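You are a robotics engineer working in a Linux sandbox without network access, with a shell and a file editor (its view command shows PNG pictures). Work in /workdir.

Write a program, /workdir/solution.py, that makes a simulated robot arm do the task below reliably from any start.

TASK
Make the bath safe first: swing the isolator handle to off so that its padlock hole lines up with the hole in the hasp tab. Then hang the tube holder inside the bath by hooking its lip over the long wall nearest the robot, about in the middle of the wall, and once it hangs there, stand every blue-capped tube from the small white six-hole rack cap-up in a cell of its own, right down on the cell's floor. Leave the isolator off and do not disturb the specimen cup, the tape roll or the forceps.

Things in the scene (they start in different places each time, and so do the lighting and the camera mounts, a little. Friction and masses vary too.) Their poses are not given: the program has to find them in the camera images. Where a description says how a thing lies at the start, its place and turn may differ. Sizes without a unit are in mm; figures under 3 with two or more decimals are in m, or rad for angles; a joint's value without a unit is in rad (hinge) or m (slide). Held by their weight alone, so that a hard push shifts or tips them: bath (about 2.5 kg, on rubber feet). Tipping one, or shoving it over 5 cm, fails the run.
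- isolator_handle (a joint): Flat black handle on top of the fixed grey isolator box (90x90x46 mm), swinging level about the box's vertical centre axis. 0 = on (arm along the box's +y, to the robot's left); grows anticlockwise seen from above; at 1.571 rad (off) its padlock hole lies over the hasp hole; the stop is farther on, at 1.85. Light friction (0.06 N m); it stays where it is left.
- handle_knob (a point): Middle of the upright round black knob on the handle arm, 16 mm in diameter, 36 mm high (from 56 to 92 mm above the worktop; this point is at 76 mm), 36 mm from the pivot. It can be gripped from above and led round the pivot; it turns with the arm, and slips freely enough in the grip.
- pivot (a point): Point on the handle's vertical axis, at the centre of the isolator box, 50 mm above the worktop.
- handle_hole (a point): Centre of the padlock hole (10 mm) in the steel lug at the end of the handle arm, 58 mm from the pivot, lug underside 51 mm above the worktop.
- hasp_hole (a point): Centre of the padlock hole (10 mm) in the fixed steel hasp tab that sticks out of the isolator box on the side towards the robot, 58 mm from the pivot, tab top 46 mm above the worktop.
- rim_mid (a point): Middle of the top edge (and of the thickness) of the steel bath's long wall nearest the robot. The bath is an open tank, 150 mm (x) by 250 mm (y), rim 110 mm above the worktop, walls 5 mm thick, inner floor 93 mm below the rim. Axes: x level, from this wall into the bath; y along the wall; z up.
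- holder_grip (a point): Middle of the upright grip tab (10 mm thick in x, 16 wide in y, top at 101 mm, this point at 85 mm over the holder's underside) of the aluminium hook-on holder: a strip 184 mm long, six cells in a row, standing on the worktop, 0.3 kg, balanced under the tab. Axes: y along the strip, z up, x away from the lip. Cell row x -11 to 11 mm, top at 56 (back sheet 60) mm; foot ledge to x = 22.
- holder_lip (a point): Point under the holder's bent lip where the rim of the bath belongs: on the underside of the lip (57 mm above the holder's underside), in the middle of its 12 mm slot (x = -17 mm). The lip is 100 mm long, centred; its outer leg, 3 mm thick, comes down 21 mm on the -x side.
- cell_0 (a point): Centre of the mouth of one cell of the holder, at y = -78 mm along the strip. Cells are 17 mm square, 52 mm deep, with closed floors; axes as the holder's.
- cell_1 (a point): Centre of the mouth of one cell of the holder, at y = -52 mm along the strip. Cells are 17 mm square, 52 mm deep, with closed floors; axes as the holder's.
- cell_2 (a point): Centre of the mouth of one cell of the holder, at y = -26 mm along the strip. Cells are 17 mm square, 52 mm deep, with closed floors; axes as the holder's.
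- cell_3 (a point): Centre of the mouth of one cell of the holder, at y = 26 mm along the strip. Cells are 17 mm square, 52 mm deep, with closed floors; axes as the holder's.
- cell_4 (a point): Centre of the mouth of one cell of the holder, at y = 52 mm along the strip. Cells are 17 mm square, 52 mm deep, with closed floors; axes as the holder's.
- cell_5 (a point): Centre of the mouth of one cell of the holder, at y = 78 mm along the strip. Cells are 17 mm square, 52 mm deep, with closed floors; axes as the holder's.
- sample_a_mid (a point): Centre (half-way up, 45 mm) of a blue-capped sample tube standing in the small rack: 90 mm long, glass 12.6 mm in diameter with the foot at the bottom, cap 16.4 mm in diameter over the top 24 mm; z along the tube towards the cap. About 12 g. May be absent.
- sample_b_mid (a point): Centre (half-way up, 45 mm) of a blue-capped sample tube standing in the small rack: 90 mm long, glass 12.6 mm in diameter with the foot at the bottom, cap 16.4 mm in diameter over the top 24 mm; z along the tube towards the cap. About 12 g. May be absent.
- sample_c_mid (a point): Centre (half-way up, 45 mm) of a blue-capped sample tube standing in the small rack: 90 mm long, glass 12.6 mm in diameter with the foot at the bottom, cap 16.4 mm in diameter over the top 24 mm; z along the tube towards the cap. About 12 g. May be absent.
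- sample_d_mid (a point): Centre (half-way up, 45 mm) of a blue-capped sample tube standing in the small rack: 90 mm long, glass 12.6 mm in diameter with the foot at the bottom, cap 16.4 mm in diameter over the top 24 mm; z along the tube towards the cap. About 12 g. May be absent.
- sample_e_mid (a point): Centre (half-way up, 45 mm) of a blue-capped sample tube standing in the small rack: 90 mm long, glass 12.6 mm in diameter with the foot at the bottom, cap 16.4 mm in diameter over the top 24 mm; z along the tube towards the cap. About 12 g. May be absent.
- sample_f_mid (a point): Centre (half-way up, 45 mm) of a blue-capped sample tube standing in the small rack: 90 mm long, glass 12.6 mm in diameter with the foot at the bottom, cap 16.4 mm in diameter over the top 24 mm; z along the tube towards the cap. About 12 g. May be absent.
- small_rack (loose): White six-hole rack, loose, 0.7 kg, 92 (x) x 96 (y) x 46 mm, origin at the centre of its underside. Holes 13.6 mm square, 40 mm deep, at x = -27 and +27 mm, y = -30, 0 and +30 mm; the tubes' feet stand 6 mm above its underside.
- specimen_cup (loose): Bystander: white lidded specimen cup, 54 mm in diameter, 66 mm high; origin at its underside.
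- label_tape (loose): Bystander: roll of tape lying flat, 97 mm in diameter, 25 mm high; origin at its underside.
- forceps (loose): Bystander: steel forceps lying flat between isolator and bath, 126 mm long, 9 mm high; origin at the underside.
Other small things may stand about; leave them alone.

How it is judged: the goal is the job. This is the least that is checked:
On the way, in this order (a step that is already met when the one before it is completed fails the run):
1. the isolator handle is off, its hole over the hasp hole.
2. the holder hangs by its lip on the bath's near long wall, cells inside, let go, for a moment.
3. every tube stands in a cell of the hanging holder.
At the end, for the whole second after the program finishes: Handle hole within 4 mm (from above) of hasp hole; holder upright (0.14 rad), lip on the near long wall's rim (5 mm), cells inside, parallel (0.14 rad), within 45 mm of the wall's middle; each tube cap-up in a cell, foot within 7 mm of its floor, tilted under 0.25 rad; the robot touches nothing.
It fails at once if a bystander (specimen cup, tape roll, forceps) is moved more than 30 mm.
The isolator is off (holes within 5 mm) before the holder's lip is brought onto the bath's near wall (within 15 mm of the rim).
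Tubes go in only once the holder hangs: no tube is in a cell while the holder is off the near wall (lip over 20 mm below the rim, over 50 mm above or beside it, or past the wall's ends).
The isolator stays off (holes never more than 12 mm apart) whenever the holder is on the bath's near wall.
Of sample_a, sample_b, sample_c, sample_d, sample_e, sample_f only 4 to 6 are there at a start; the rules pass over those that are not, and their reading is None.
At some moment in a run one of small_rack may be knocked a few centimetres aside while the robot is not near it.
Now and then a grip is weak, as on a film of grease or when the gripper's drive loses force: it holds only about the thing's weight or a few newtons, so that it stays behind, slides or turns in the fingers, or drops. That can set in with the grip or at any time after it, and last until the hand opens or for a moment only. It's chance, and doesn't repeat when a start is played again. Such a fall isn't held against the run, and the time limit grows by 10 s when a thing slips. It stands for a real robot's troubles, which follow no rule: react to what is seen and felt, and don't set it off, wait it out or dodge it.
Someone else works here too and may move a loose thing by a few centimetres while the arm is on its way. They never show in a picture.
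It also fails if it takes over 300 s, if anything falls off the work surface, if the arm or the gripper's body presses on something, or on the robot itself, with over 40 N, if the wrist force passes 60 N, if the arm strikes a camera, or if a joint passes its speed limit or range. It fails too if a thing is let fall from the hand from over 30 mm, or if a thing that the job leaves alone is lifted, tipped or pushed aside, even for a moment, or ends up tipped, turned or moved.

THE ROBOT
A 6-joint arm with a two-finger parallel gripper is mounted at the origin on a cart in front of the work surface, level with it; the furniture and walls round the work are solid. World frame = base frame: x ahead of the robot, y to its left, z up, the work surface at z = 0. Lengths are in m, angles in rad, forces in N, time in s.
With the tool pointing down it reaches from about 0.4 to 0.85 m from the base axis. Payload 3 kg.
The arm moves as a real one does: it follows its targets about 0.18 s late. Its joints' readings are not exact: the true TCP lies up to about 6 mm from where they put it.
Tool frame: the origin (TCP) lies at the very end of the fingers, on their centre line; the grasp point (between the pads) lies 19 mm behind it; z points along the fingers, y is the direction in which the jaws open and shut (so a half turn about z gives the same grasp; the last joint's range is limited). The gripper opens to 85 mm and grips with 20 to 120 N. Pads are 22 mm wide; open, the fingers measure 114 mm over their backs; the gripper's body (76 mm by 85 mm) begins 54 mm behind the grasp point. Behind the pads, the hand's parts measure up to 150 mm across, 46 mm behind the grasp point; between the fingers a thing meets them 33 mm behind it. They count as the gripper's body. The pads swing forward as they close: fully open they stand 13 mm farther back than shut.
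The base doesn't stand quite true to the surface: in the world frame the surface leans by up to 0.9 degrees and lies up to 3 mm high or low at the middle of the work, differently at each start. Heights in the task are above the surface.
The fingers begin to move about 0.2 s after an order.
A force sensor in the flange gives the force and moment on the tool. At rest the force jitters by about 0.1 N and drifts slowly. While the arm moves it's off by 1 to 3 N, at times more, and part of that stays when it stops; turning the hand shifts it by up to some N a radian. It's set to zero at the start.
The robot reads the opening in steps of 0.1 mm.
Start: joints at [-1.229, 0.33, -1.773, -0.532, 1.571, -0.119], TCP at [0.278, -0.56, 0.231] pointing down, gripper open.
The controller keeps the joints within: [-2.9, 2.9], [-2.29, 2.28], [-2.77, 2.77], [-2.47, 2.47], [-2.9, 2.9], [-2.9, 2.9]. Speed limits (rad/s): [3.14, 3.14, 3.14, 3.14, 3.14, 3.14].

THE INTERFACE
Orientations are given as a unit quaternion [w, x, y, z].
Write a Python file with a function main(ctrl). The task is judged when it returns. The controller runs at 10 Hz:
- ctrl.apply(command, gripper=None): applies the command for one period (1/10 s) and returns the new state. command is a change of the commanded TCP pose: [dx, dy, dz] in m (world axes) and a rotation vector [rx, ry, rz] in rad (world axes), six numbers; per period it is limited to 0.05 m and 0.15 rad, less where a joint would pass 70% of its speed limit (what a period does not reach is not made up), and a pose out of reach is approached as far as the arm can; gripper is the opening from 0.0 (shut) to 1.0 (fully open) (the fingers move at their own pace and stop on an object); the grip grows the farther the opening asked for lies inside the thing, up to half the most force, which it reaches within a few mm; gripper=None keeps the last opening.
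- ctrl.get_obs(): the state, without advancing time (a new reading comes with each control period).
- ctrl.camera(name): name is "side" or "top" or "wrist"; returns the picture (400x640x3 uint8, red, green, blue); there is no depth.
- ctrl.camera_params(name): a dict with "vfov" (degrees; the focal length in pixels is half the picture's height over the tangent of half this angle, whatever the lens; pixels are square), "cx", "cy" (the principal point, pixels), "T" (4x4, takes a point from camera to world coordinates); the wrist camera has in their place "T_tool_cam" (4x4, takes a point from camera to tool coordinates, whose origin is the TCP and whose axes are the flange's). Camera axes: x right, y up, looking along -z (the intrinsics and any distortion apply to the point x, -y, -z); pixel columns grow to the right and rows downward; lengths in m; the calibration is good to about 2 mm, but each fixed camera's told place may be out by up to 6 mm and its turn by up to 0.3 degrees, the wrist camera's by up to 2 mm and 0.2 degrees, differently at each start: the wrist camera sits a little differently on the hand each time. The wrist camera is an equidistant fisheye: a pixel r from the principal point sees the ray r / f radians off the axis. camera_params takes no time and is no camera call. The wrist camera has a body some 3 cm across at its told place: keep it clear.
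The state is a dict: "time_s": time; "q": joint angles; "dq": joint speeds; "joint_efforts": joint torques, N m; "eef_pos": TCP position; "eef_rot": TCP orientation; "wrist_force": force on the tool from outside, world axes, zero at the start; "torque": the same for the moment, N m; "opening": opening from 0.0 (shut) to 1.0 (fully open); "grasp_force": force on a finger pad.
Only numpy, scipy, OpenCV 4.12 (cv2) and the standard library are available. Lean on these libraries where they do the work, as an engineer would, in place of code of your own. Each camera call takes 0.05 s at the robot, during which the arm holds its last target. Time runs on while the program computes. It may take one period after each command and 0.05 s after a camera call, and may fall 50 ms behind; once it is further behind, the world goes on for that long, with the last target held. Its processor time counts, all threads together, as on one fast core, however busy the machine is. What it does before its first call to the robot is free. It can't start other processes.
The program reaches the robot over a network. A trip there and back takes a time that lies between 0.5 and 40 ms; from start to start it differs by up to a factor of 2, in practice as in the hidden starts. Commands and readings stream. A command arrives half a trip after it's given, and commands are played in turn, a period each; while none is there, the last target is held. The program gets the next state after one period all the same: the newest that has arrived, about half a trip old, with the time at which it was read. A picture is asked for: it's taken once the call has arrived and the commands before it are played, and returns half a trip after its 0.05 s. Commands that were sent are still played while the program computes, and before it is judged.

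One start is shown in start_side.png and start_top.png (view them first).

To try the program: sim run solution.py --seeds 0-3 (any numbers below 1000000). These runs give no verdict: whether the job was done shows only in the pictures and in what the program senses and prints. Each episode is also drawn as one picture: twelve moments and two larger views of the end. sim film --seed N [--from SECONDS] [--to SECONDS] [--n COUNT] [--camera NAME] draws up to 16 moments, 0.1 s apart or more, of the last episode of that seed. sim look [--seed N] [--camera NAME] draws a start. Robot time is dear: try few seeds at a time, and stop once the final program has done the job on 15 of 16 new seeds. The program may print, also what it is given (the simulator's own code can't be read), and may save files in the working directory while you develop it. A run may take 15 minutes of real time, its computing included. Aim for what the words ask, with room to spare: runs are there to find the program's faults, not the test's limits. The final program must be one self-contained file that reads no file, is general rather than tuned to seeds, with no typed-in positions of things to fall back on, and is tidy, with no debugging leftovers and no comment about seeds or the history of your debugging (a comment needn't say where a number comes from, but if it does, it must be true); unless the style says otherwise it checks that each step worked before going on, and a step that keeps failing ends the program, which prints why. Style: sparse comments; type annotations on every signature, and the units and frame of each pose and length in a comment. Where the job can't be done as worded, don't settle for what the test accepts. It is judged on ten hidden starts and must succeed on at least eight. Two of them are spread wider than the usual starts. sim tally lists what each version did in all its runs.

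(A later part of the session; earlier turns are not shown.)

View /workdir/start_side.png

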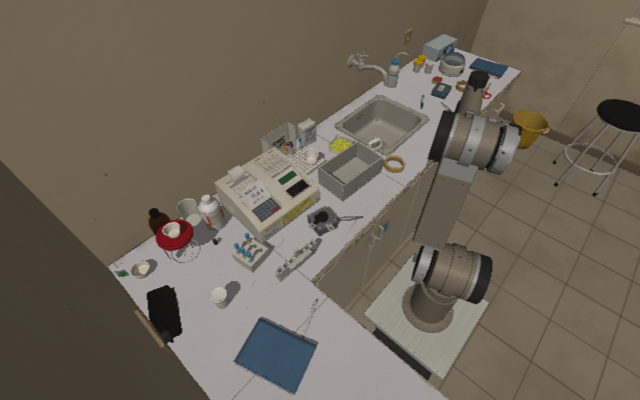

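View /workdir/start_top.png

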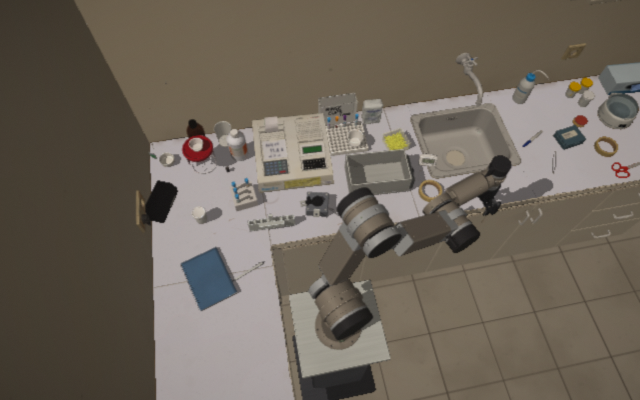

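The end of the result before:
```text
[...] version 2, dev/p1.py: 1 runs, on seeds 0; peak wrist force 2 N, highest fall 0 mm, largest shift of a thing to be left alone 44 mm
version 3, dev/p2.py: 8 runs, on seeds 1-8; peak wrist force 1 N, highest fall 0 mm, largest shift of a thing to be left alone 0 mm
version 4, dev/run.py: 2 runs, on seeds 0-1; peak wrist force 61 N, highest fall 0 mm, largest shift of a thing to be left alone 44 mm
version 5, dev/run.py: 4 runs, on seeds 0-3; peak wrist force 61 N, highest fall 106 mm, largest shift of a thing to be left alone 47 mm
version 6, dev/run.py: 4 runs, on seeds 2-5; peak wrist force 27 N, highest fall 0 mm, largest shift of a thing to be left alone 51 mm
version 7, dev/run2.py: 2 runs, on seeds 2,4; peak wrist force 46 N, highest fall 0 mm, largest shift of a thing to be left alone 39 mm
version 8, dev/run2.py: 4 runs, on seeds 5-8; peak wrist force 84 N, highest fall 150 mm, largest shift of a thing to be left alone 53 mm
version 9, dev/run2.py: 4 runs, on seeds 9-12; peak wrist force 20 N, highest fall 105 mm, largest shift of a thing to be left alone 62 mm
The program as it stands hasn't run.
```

```bash
cd /workdir && cat dev/v.py dev/f.py dev/tr.py; python3 dev/v.py r_230266_34934.pkl "[17,20,22,21,23,24]" "(0,0,640,400,1,3)" z.png; python3 dev/f.py r_230266_34934 "[43,49,53,57]" "(200,200,4)" z2.png
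```

```text
from dbg import *
D=pickle.load(open(glob.glob('data/r_*%s*'%sys.argv[1])[-1],'rb'))
idx=eval(sys.argv[2]);crop=eval(sys.argv[3]) if len(sys.argv)>3 else (0,0,640,400,1,3)
x,y,w,h,s,n=crop;ims=[]
for i in idx:
    if i>=len(D['out']): break
    o=D['out'][i];im=cv2.resize(o['im'][y:y+h,x:x+w,::-1],None,fx=s,fy=s,interpolation=cv2.INTER_CUBIC)
    cv2.putText(im,'%d t=%.1f'%(i,o['obs']['time_s']),(4,16),0,.6,(0,255,255),2);ims.append(im)
sheet(ims,n,sys.argv[4] if len(sys.argv)>4 else 'z.png')
from dbg import *
import sol as S
D=pickle.load(open(sorted(glob.glob('data/r_*%s*.pkl'%sys.argv[1]))[-1],'rb'));lens,vs=mk(S,D)
size=eval(sys.argv[3]) if len(sys.argv)>3 else (480,720,4);ims=[]
for k in eval(sys.argv[2]):
    f=D['fits'][k];lens.mount=f['mount']
    for i in f['idx']:
        im=overlay(S,vs[i],[(getattr(S,f['n']),f['frame'])],size[:2]);cv2.putText(im,'#%d im%d %.2f'%(k,i,f['support']),(4,20),0,.7,(0,255,255),2);ims.append(im)
sheet(ims,size[2],sys.argv[4] if len(sys.argv)>4 else 'z.png')
from dbg import *
D=pickle.load(open(glob.glob('data/r_*%s*'%sys.argv[1])[-1],'rb'))
np.set_printoptions(precision=2,suppress=True,linewidth=200)
for a,b in eval(sys.argv[2]):
  for l in D['log']:
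    if a<=l['time_s']<=b: print('%.2f'%l['time_s'],l['eef_pos']*1000,'cmd',l['cmd'][:3]*1000,'F',l['wrist_force'],'M',l['torque'],'gap %.1f gf %.1f dq %.3f'%(l['opening']*85,l['grasp_force'],np.abs(l['dq']).max()))
  print()
Traceback (most recent call last):
  File "/workdir/dev/v.py", line 2, in <module>
    D=pickle.load(open(glob.glob('data/r_*%s*'%sys.argv[1])[-1],'rb'))
                       ~~~~~~~~~~~~~~~~~~~~~~~~~~~~~~~~~~~~^^^^
IndexError: list index out of range
Traceback (most recent call last):
  File "/workdir/dev/f.py", line 3, in <module>
    D=pickle.load(open(sorted(glob.glob('data/r_*%s*.pkl'%sys.argv[1]))[-1],'rb'));lens,vs=mk(S,D)
                       ~~~~~~~~~~~~~~~~~~~~~~~~~~~~~~~~~~~~~~~~~~~~~~~~^^^^
IndexError: list index out of range
```

```bash
cd /workdir && python3 dev/v.py 230266_34934.pkl "[17,20,22,21,23,24]" "(0,0,640,400,1,3)" z.png; python3 dev/f.py 230266_34934 "[43,49,53,57]" "(400,600,4)" z2.png; python3 dev/tr.py 230266_34934.pkl "[(83.8,86.5),(89.4,90.6)]"
```

View /workdir/z.png

View /workdir/z2.png

```text
83.88 [540.76 334.15  73.29] cmd [0. 0. 0.] F [-1.76  2.62 -0.01] M [-0.01 -0.02 -0.04] gap 31.9 gf 0.0 dq 0.017
83.97 [540.77 334.16  72.93] cmd [0. 0. 0.] F [-1.86  2.83 -0.09] M [-0.01 -0.02 -0.04] gap 31.9 gf 0.0 dq 0.007
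84.08 [540.78 334.17  72.81] cmd [0. 0. 0.] F [-2.14  2.85  0.17] M [-0.01 -0.02 -0.05] gap 31.9 gf 0.0 dq 0.003
84.17 [540.78 334.17  72.75] cmd [0. 0. 0.] F [-2.13  2.97  0.02] M [-0.01 -0.02 -0.05] gap 31.9 gf 0.0 dq 0.001
84.28 [540.77 334.17  72.73] cmd [0. 0. 0.] F [-2.05  2.65  0.01] M [-0.01 -0.02 -0.04] gap 22.4 gf 0.0 dq 0.001
84.38 [541.01 334.01  72.85] cmd [0. 0. 0.] F [-1.66  2.1   2.63] M [-0.17 -0.02 -0.04] gap 14.6 gf 48.7 dq 0.001
84.47 [541.   334.02  72.85] cmd [0. 0. 0.] F [-2.05  2.32  2.52] M [-0.2  -0.03 -0.04] gap 14.6 gf 48.9 dq 0.001
84.58 [540.99 334.03  72.83] cmd [0.  0.  0.7] F [-2.18  2.07  2.77] M [-0.19 -0.03 -0.04] gap 14.6 gf 48.9 dq 0.002
84.67 [540.99 334.02  72.84] cmd [0.   0.01 3.96] F [-2.42  2.12  2.68] M [-0.19 -0.03 -0.05] gap 14.6 gf 48.9 dq 0.002
84.78 [540.98 334.02  72.89] cmd [0.   0.03 7.93] F [-1.7   2.03  1.07] M [-0.16 -0.05 -0.04] gap 14.6 gf 48.7 dq 0.024
84.88 [539.81 333.49  75.7 ] cmd [0.   0.04 9.91] F [-1.38  3.57 -2.1 ] M [ 0.12 -0.31 -0.05] gap 14.6 gf 48.6 dq 0.189
84.97 [538.82 333.01  82.96] cmd [0.   0.04 9.91] F [-1.25  4.04 -2.06] M [ 0.15 -0.33 -0.04] gap 14.6 gf 48.6 dq 0.239
85.08 [538.3  332.78  91.99] cmd [0.   0.03 7.93] F [-2.06  3.29 -0.83] M [ 0.05 -0.13 -0.04] gap 14.6 gf 48.7 dq 0.255
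85.17 [539.41 333.29 102.24] cmd [0.   0.01 3.96] F [-2.62  3.05  0.04] M [-0.01 -0.04 -0.04] gap 14.6 gf 48.7 dq 0.219
85.28 [540.01 333.57 109.79] cmd [0.  0.  0.7] F [-2.43  2.27 -1.02] M [-0.15  0.2  -0.04] gap 14.6 gf 48.6 dq 0.152
85.38 [540.42 333.77 114.26] cmd [0.   0.   2.08] F [-2.2   3.17 -0.71] M [-0.01 -0.04 -0.05] gap 14.6 gf 48.7 dq 0.080
85.47 [540.59 333.85 117.38] cmd [ 0.    0.   11.98] F [-1.46  2.76 -1.45] M [-0.01 -0.04 -0.04] gap 14.6 gf 48.7 dq 0.119
85.58 [540.6  333.85 123.82] cmd [ 0.    0.   24.79] F [-2.25  2.55 -1.63] M [-0.01 -0.03 -0.04] gap 14.6 gf 48.7 dq 0.299
85.67 [540.89 333.98 138.42] cmd [ 0.    0.   32.86] F [-1.78  2.42 -2.82] M [-0.01 -0.04 -0.04] gap 14.6 gf 48.7 dq 0.559
85.78 [541.48 334.26 161.8 ] cmd [-0.   -0.16 30.04] F [-2.08  2.84 -0.85] M [-0.01 -0.03 -0.04] gap 14.6 gf 48.7 dq 0.771
85.88 [541.94 334.48 189.52] cmd [-0.02 -4.04 18.74] F [-3.62  3.79 -0.73] M [-0.   -0.05 -0.03] gap 14.6 gf 48.7 dq 0.790
85.97 [541.43 333.39 214.37] cmd [ -0.06 -13.36   6.37] F [-2.2   3.74  0.31] M [ 0.03 -0.03 -0.04] gap 14.6 gf 48.7 dq 0.609
86.08 [540.89 326.48 231.08] cmd [ -0.12 -25.13   0.31] F [-2.78  4.61  1.7 ] M [ 0.06 -0.03 -0.05] gap 14.6 gf 48.7 dq 0.343
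86.17 [543.11 312.49 243.4 ] cmd [ -0.17 -36.12  -0.  ] F [-1.47  3.56  0.33] M [ 0.08 -0.05 -0.05] gap 14.6 gf 48.7 dq 0.321
86.28 [543.68 287.87 247.93] cmd [ -0.21 -43.14   0.  ] F [-2.66  3.37  1.37] M [ 0.07 -0.01 -0.04] gap 14.6 gf 48.7 dq 0.459
86.38 [544.35 253.14 249.27] cmd [ -0.22 -44.52   0.  ] F [-1.23  4.24  0.5 ] M [ 0.04 -0.02 -0.04] gap 14.6 gf 48.7 dq 0.588
86.47 [545.02 212.79 249.84] cmd [ -0.22 -44.52   0.  ] F [-1.86  0.47 -0.23] M [ 0.01 -0.03 -0.04] gap 14.6 gf 48.7 dq 0.678

89.47 [ 528.94 -313.87  187.12] cmd [-0.16 -0.03 -1.25] F [-0.81 -1.55 -0.57] M [ 0.08 -0.09  0.  ] gap 14.6 gf 48.7 dq 0.106
89.58 [ 529.38 -312.69  184.83] cmd [-0.27 -0.05 -2.09] F [-1.12 -0.63 -0.45] M [ 0.11 -0.09 -0.  ] gap 14.6 gf 48.7 dq 0.067
89.67 [ 529.68 -311.77  182.81] cmd [-0.28 -0.05 -2.18] F [-0.95 -0.85  0.06] M [ 0.11 -0.09  0.  ] gap 14.6 gf 48.7 dq 0.066
89.78 [ 529.74 -311.2   180.7 ] cmd [-0.28 -0.05 -2.18] F [-0.56 -0.45  0.12] M [ 0.11 -0.09 -0.  ] gap 14.6 gf 48.7 dq 0.067
89.88 [ 529.63 -310.92  178.51] cmd [-0.28 -0.05 -2.18] F [-0.48 -0.85  0.2 ] M [ 0.11 -0.09 -0.  ] gap 14.6 gf 48.7 dq 0.072
89.97 [ 529.58 -310.89  176.54] cmd [-0.27 -0.05 -2.11] F [-0.66  0.31  7.32] M [ 0.08  0.24 -0.04] gap 14.6 gf 49.5 dq 0.087
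90.08 [ 530.1  -311.56  176.2 ] cmd [0.7  0.13 5.36] F [-1.99  2.59 15.53] M [ 0.33  0.85 -0.16] gap 14.6 gf 50.6 dq 0.033
90.17 [ 530.21 -311.51  176.23] cmd [0.53 0.1  4.08] F [-1.47  2.66 14.68] M [ 0.3   0.63 -0.12] gap 14.6 gf 50.4 dq 0.001
90.28 [ 529.86 -311.14  175.92] cmd [ 1.45  0.28 11.2 ] F [ 0.65  2.14 23.66] M [ 0.1   0.19 -0.03] gap 14.6 gf 51.3 dq 0.117
90.38 [ 528.65 -309.29  177.32] cmd [0.32 0.06 2.5 ] F [ 1.5  -0.14 -1.52] M [ 0.17 -0.58  0.06] gap 14.6 gf 48.6 dq 0.244
90.47 [ 529.39 -309.2   183.44] cmd [0. 0. 0.] F [-0.38 -0.06 -0.13] M [ 0.09 -0.08 -0.  ] gap 14.6 gf 48.7 dq 0.167
90.58 [ 530.53 -309.77  189.09] cmd [0. 0. 0.] F [-0.61 -1.27 -0.16] M [ 0.08 -0.09  0.  ] gap 14.6 gf 48.7 dq 0.082
```

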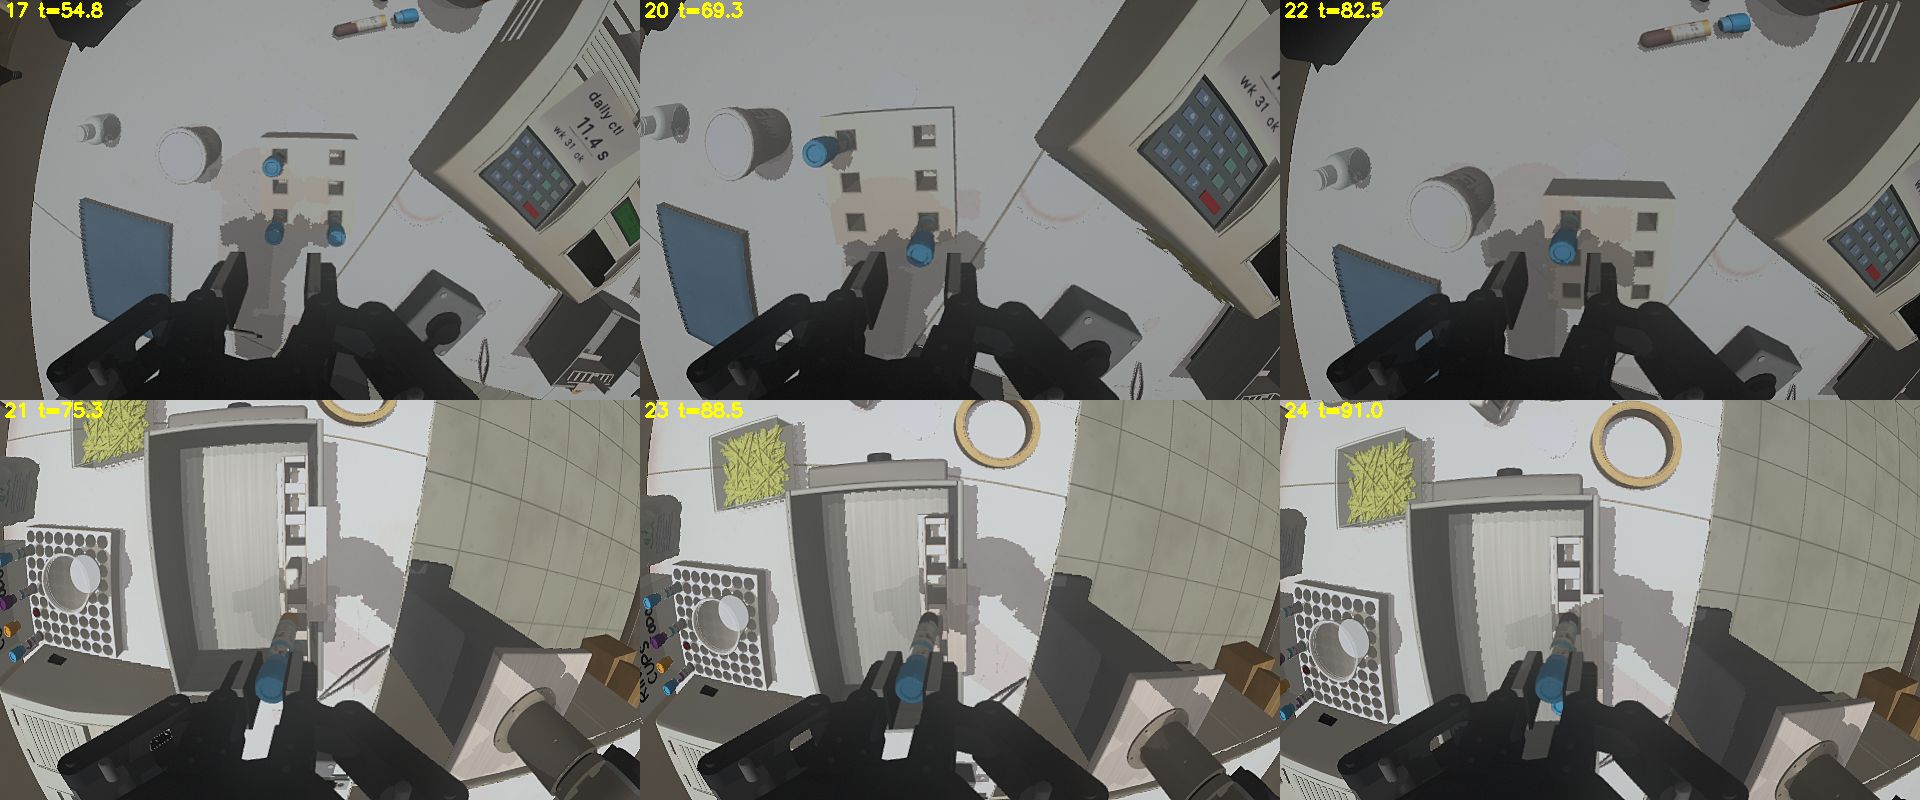

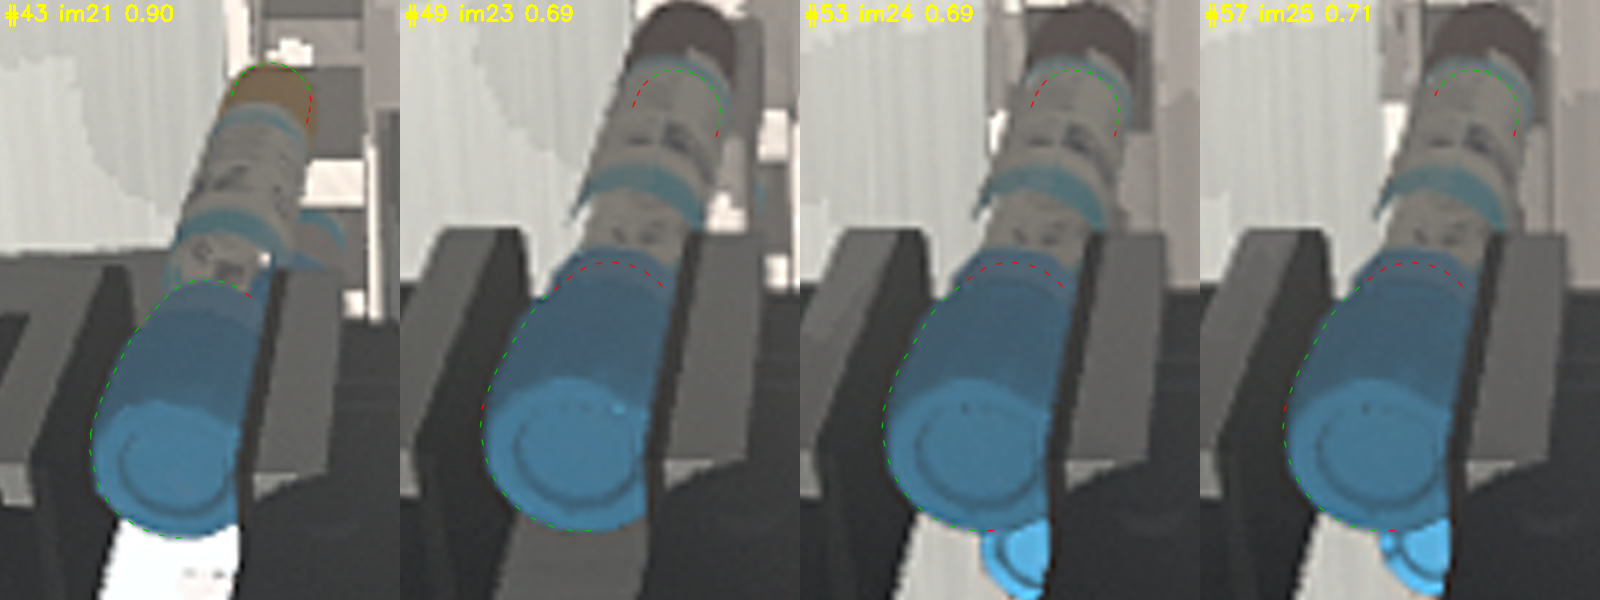

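```bash
cd /workdir && cat dev/dbg.py; ls -t data/*.txt | head -20; for f in $(ls -t data/*.txt | head -14); do echo $f; grep RACK $f | cut -c1-90; done
```

```text
import numpy as np, cv2, pickle, glob, time, sys
from lib import tool
np.set_printoptions(precision=4,suppress=True,linewidth=160)
def mk(S,D):
    p=D['par']['wrist']
    lens=S.Lens(200/np.tan(np.radians(p['vfov']/2)),np.array([p['cx'],p['cy']]),p['T_tool_cam'].copy())
    return lens,[S.View(x['im'],tool(x['obs']),x['obs']['opening'],lens) for x in D['out'] if x['cam']=='wrist']
def overlay(S,v,items,size=(800,800),blockers=(),pad=12):
    E=[S.visible_edges(v,sh,fr,blockers) for sh,fr in items]
    P=np.concatenate([e.pixels for e in E]) if sum(len(e.pixels) for e in E) else np.array([[0,0],[640,400.]])
    lo,hi=P.min(0)-pad,P.max(0)+pad;s=min(size[0]/(hi-lo)[0],size[1]/(hi-lo)[1]);c=(lo+hi)/2
    M=np.array([[s,0,size[0]/2-s*c[0]],[0,s,size[1]/2-s*c[1]]])
    im=cv2.warpAffine(cv2.convertScaleAbs(v.image[...,::-1],alpha=1.25),M,size,flags=cv2.INTER_CUBIC)
    for e in E:
        o,cl=S.match_edges(v,e,2)
        for p,n,oo,c_ in zip(e.pixels,e.normals,o,cl):
            q=M@np.r_[p,1];t=np.array([n[1],-n[0]])*3
            col=(0,200,0) if c_>0 and abs(oo)<1 else (0,0,255)
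            cv2.line(im,tuple(np.round((q-t)*16).astype(int)),tuple(np.round((q+t)*16).astype(int)),col,1,cv2.LINE_AA,4)
    return im
def sheet(ims,n,name='z.png'):
    ims=list(ims)+[ims[0]*0]*(-len(ims)%n)
    cv2.imwrite(name,cv2.vconcat([cv2.hconcat(ims[i:i+n]) for i in range(0,len(ims),n)]))
def show(T):
    from scipy.spatial.transform import Rotation as R
    return np.r_[T[:3,3]*1000,R.from_matrix(T[:3,:3]).as_euler('xyz')]
data/r_077268_35286.txt
data/r_230266_34934.txt
data/r_478704_34879.txt
data/r_515259_34700.txt
data/r_304581_29253.txt
data/r_261749_28897.txt
data/r_117011_28846.txt
data/r_380940_28692.txt
data/r_336343_28018.txt
data/r_975494_28016.txt
data/r_336343_27650.txt
data/r_380940_27627.txt
data/r_975494_27613.txt
data/r_400383_27476.txt
data/r_933497_26955.txt
data/r_145192_26955.txt
data/r_336343_26827.txt
data/r_400383_26826.txt
data/r_077268_35286.txt
6.6 #2 RACK [2, 3] [614.4 321.9 3.2 | 0.000 -0.004 0.878] 0.87 
48.5 #18 RACK [15] [612.2 320.2 5.1 | -0.002 -0.000 0.880] 0.85 
50.0 #25 RACK [16] [611.4 319.6 4.8 | 0.001 -0.001 0.880] 0.85 
58.7 #27 RACK [17] [611.4 319.8 5.3 | -0.003 -0.001 0.853] 0.87 
60.3 #34 RACK [18] [608.6 319.4 5.4 | -0.003 -0.001 0.864] 0.09 
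62.4 #36 RACK [19] [640.3 380.0 5.6 | -0.003 -0.004 0.865] 0.87 
64.0 #43 RACK [20] [640.0 379.8 4.9 | 0.001 -0.004 0.866] 0.87 
76.8 #49 RACK [22] [638.3 378.7 4.8 | 0.000 -0.004 0.874] 0.87 
89.8 #55 RACK [24] [637.3 377.8 4.9 | -0.001 -0.002 0.897] 0.92 
122.2 #63 RACK [33] [636.4 376.8 6.1 | -0.005 -0.001 0.909] 0.90 
data/r_230266_34934.txt
6.5 #2 RACK [2, 3] [563.4 327.2 -2.5 | -0.012 -0.002 -1.009] 0.81 
47.4 #18 RACK [15] [565.0 328.0 2.0 | -0.003 0.000 -1.012] 0.63 
49.4 #25 RACK [16] [564.0 327.2 0.4 | 0.002 0.002 2.130] 0.81 
54.7 #27 RACK [17] [532.8 296.0 -0.1 | -0.003 -0.000 -1.039] 0.83 
56.1 #34 RACK [18] [532.5 296.0 -0.1 | 0.001 0.000 2.101] 0.75 
69.2 #40 RACK [20] [530.1 295.4 0.0 | 0.001 0.003 2.120] 0.90 
82.4 #46 RACK [22] [528.8 294.7 -0.0 | 0.002 0.003 2.092] 0.93 
data/r_478704_34879.txt
6.4 #2 RACK [2, 3] [571.3 359.3 -3.8 | -0.002 0.002 -1.545] 0.89 
data/r_515259_34700.txt
6.5 #2 RACK [2, 3] [577.4 349.1 1.4 | -0.007 0.001 1.469] 0.90 
data/r_304581_29253.txt
6.4 #2 RACK [2, 3] [607.3 365.4 0.2 | 0.003 0.003 -0.999] 0.87 
47.1 #18 RACK [15] [625.5 396.0 2.6 | 0.001 -0.013 -0.995] 0.84 
48.7 #25 RACK [16] [624.9 395.9 2.0 | -0.000 0.013 2.149] 0.81 
58.0 #34 RACK [18] [623.0 395.7 1.9 | -0.001 0.010 2.118] 0.84 
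71.0 #40 RACK [20] [621.6 395.0 1.8 | -0.002 0.009 2.092] 0.87 
84.1 #46 RACK [22] [620.1 394.4 2.2 | -0.003 0.009 2.119] 0.83 
data/r_261749_28897.txt
6.4 #2 RACK [2, 3] [620.7 292.7 8.5 | 0.010 -0.006 0.033] 0.82 
45.5 #18 RACK [15] [576.5 303.3 9.3 | -0.012 0.000 0.032] 0.81 
47.1 #25 RACK [16] [575.4 303.6 9.5 | -0.008 0.002 0.041] 0.66 
51.6 #27 RACK [17] [574.9 303.5 9.7 | 0.003 -0.001 0.018] 0.76 
53.0 #34 RACK [18] [574.9 302.8 10.0 | 0.001 -0.001 0.019] 0.77 
65.4 #40 RACK [20] [573.3 302.7 9.3 | 0.005 -0.002 0.028] 0.69 
77.9 #46 RACK [22] [572.1 302.3 8.6 | 0.010 -0.005 0.048] 0.71 
90.5 #52 RACK [24] [570.8 301.0 9.2 | 0.010 -0.006 0.065] 0.80 
103.2 #58 RACK [26] [569.8 300.9 9.1 | 0.010 -0.006 0.044] 0.82 
data/r_117011_28846.txt
6.5 #2 RACK [2, 3] [606.0 309.6 4.6 | -0.007 0.005 -0.263] 0.61 
44.9 #18 RACK [15] [606.3 341.8 4.9 | 0.004 0.002 -0.258] 0.67 
46.4 #25 RACK [16] [606.0 341.9 6.0 | 0.002 0.004 -0.258] 0.73 
52.5 #27 RACK [17] [605.0 340.7 5.9 | 0.002 -0.000 -0.261] 0.72 
53.9 #34 RACK [18] [604.6 340.6 6.1 | 0.007 -0.000 -0.260] 0.65 
66.6 #40 RACK [20] [603.5 339.9 5.3 | 0.006 -0.004 -0.258] 0.75 
82.0 #50 RACK [23] [601.4 339.7 5.4 | 0.012 0.001 -0.234] 0.77 
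94.8 #56 RACK [25] [600.3 337.1 6.0 | 0.009 0.001 -0.207] 0.76 
107.7 #62 RACK [27] [599.4 336.5 6.2 | 0.007 0.002 -0.235] 0.74 
data/r_380940_28692.txt
6.5 #2 RACK [2, 3] [619.4 310.5 3.8 | 0.009 -0.012 0.550] 0.86 
46.0 #18 RACK [15] [675.6 298.0 5.8 | 0.002 -0.007 0.543] 0.76 
47.7 #25 RACK [16] [675.3 297.8 5.3 | 0.004 -0.008 0.544] 0.77 
56.5 #34 RACK [18] [673.6 296.8 6.0 | 0.003 -0.011 0.511] 0.85 
68.7 #40 RACK [20] [671.5 296.4 5.5 | 0.005 -0.011 0.530] 0.84 
81.4 #46 RACK [22] [669.6 296.5 5.8 | 0.006 -0.012 0.514] 0.88 
data/r_336343_28018.txt
6.4 #2 RACK [2, 3] [581.2 361.0 4.9 | 0.007 -0.027 1.163] 0.91 
data/r_975494_28016.txt
6.4 #2 RACK [2, 3] [591.2 310.4 0.3 | 0.002 0.008 1.010] 0.70 
data/r_336343_27650.txt
6.4 #2 RACK [2, 3] [581.2 361.0 4.9 | 0.007 -0.027 1.163] 0.91 
46.4 #18 RACK [15] [581.5 358.0 7.5 | -0.006 0.002 1.161] 0.86 
47.9 #19 RACK [16] [581.0 357.4 6.9 | -0.006 0.000 1.165] 0.83 
60.3 #24 RACK [18] [582.9 362.3 6.1 | -0.006 0.000 1.137] 0.20 
61.6 #26 RACK [19] [613.8 335.7 7.8 | -0.001 0.002 1.140] 0.85 
63.1 #27 RACK [20] [613.4 335.1 6.7 | -0.002 -0.001 1.144] 0.84 
75.7 #32 RACK [22] [611.5 334.2 6.2 | -0.002 -0.001 1.125] 0.86 
88.4 #37 RACK [24] [609.4 334.0 5.9 | -0.002 -0.002 1.128] 0.90 
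101.5 #42 RACK [26] [607.9 333.2 6.4 | -0.004 -0.002 1.144] 0.90 
data/r_380940_27627.txt
6.5 #2 RACK [2, 3] [619.4 310.5 3.8 | 0.009 -0.012 0.550] 0.86 
46.5 #18 RACK [15] [675.7 298.0 6.0 | 0.002 -0.009 0.545] 0.79 
47.9 #19 RACK [16] [675.4 297.6 5.3 | 0.003 -0.011 0.544] 0.79 
60.0 #24 RACK [18] [674.2 297.7 5.6 | 0.003 -0.013 0.515] 0.86 
64.3 #26 RACK [19] [673.9 297.2 6.5 | 0.006 -0.000 0.516] 0.81 
65.7 #27 RACK [20] [673.6 297.4 6.4 | 0.004 -0.001 0.515] 0.85 
78.2 #32 RACK [22] [671.7 297.3 5.7 | 0.005 -0.002 0.523] 0.84 
90.8 #37 RACK [24] [669.8 297.6 5.7 | 0.007 -0.003 0.510] 0.88 
data/r_975494_27613.txt
6.4 #2 RACK [2, 3] [591.2 310.4 0.3 | 0.002 0.008 1.010] 0.70 
45.4 #18 RACK [15] [590.8 310.9 2.3 | 0.006 0.001 1.015] 0.72 
46.8 #19 RACK [16] [589.9 309.6 2.7 | 0.004 0.002 1.013] 0.68 
58.9 #24 RACK [18] [589.0 309.6 2.6 | 0.003 0.003 0.989] 0.75 
71.3 #29 RACK [20] [587.3 308.3 2.2 | 0.002 0.003 0.974] 0.78 
83.8 #34 RACK [22] [585.8 308.2 2.0 | 0.002 0.003 0.972] 0.79 
96.7 #39 RACK [24] [584.4 307.5 2.6 | -0.000 0.003 0.983] 0.77 
data/r_400383_27476.txt
6.5 #2 RACK [3, 2] [542.4 372.5 1.4 | -0.002 -0.014 0.255] 0.78 
46.8 #18 RACK [15] [505.5 369.5 2.5 | 0.010 -0.001 0.254] 0.77 
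48.3 #19 RACK [16] [505.0 369.4 3.3 | 0.008 -0.002 0.259] 0.71 
61.0 #24 RACK [18] [503.5 368.2 3.7 | 0.006 -0.003 0.242] 0.69
```

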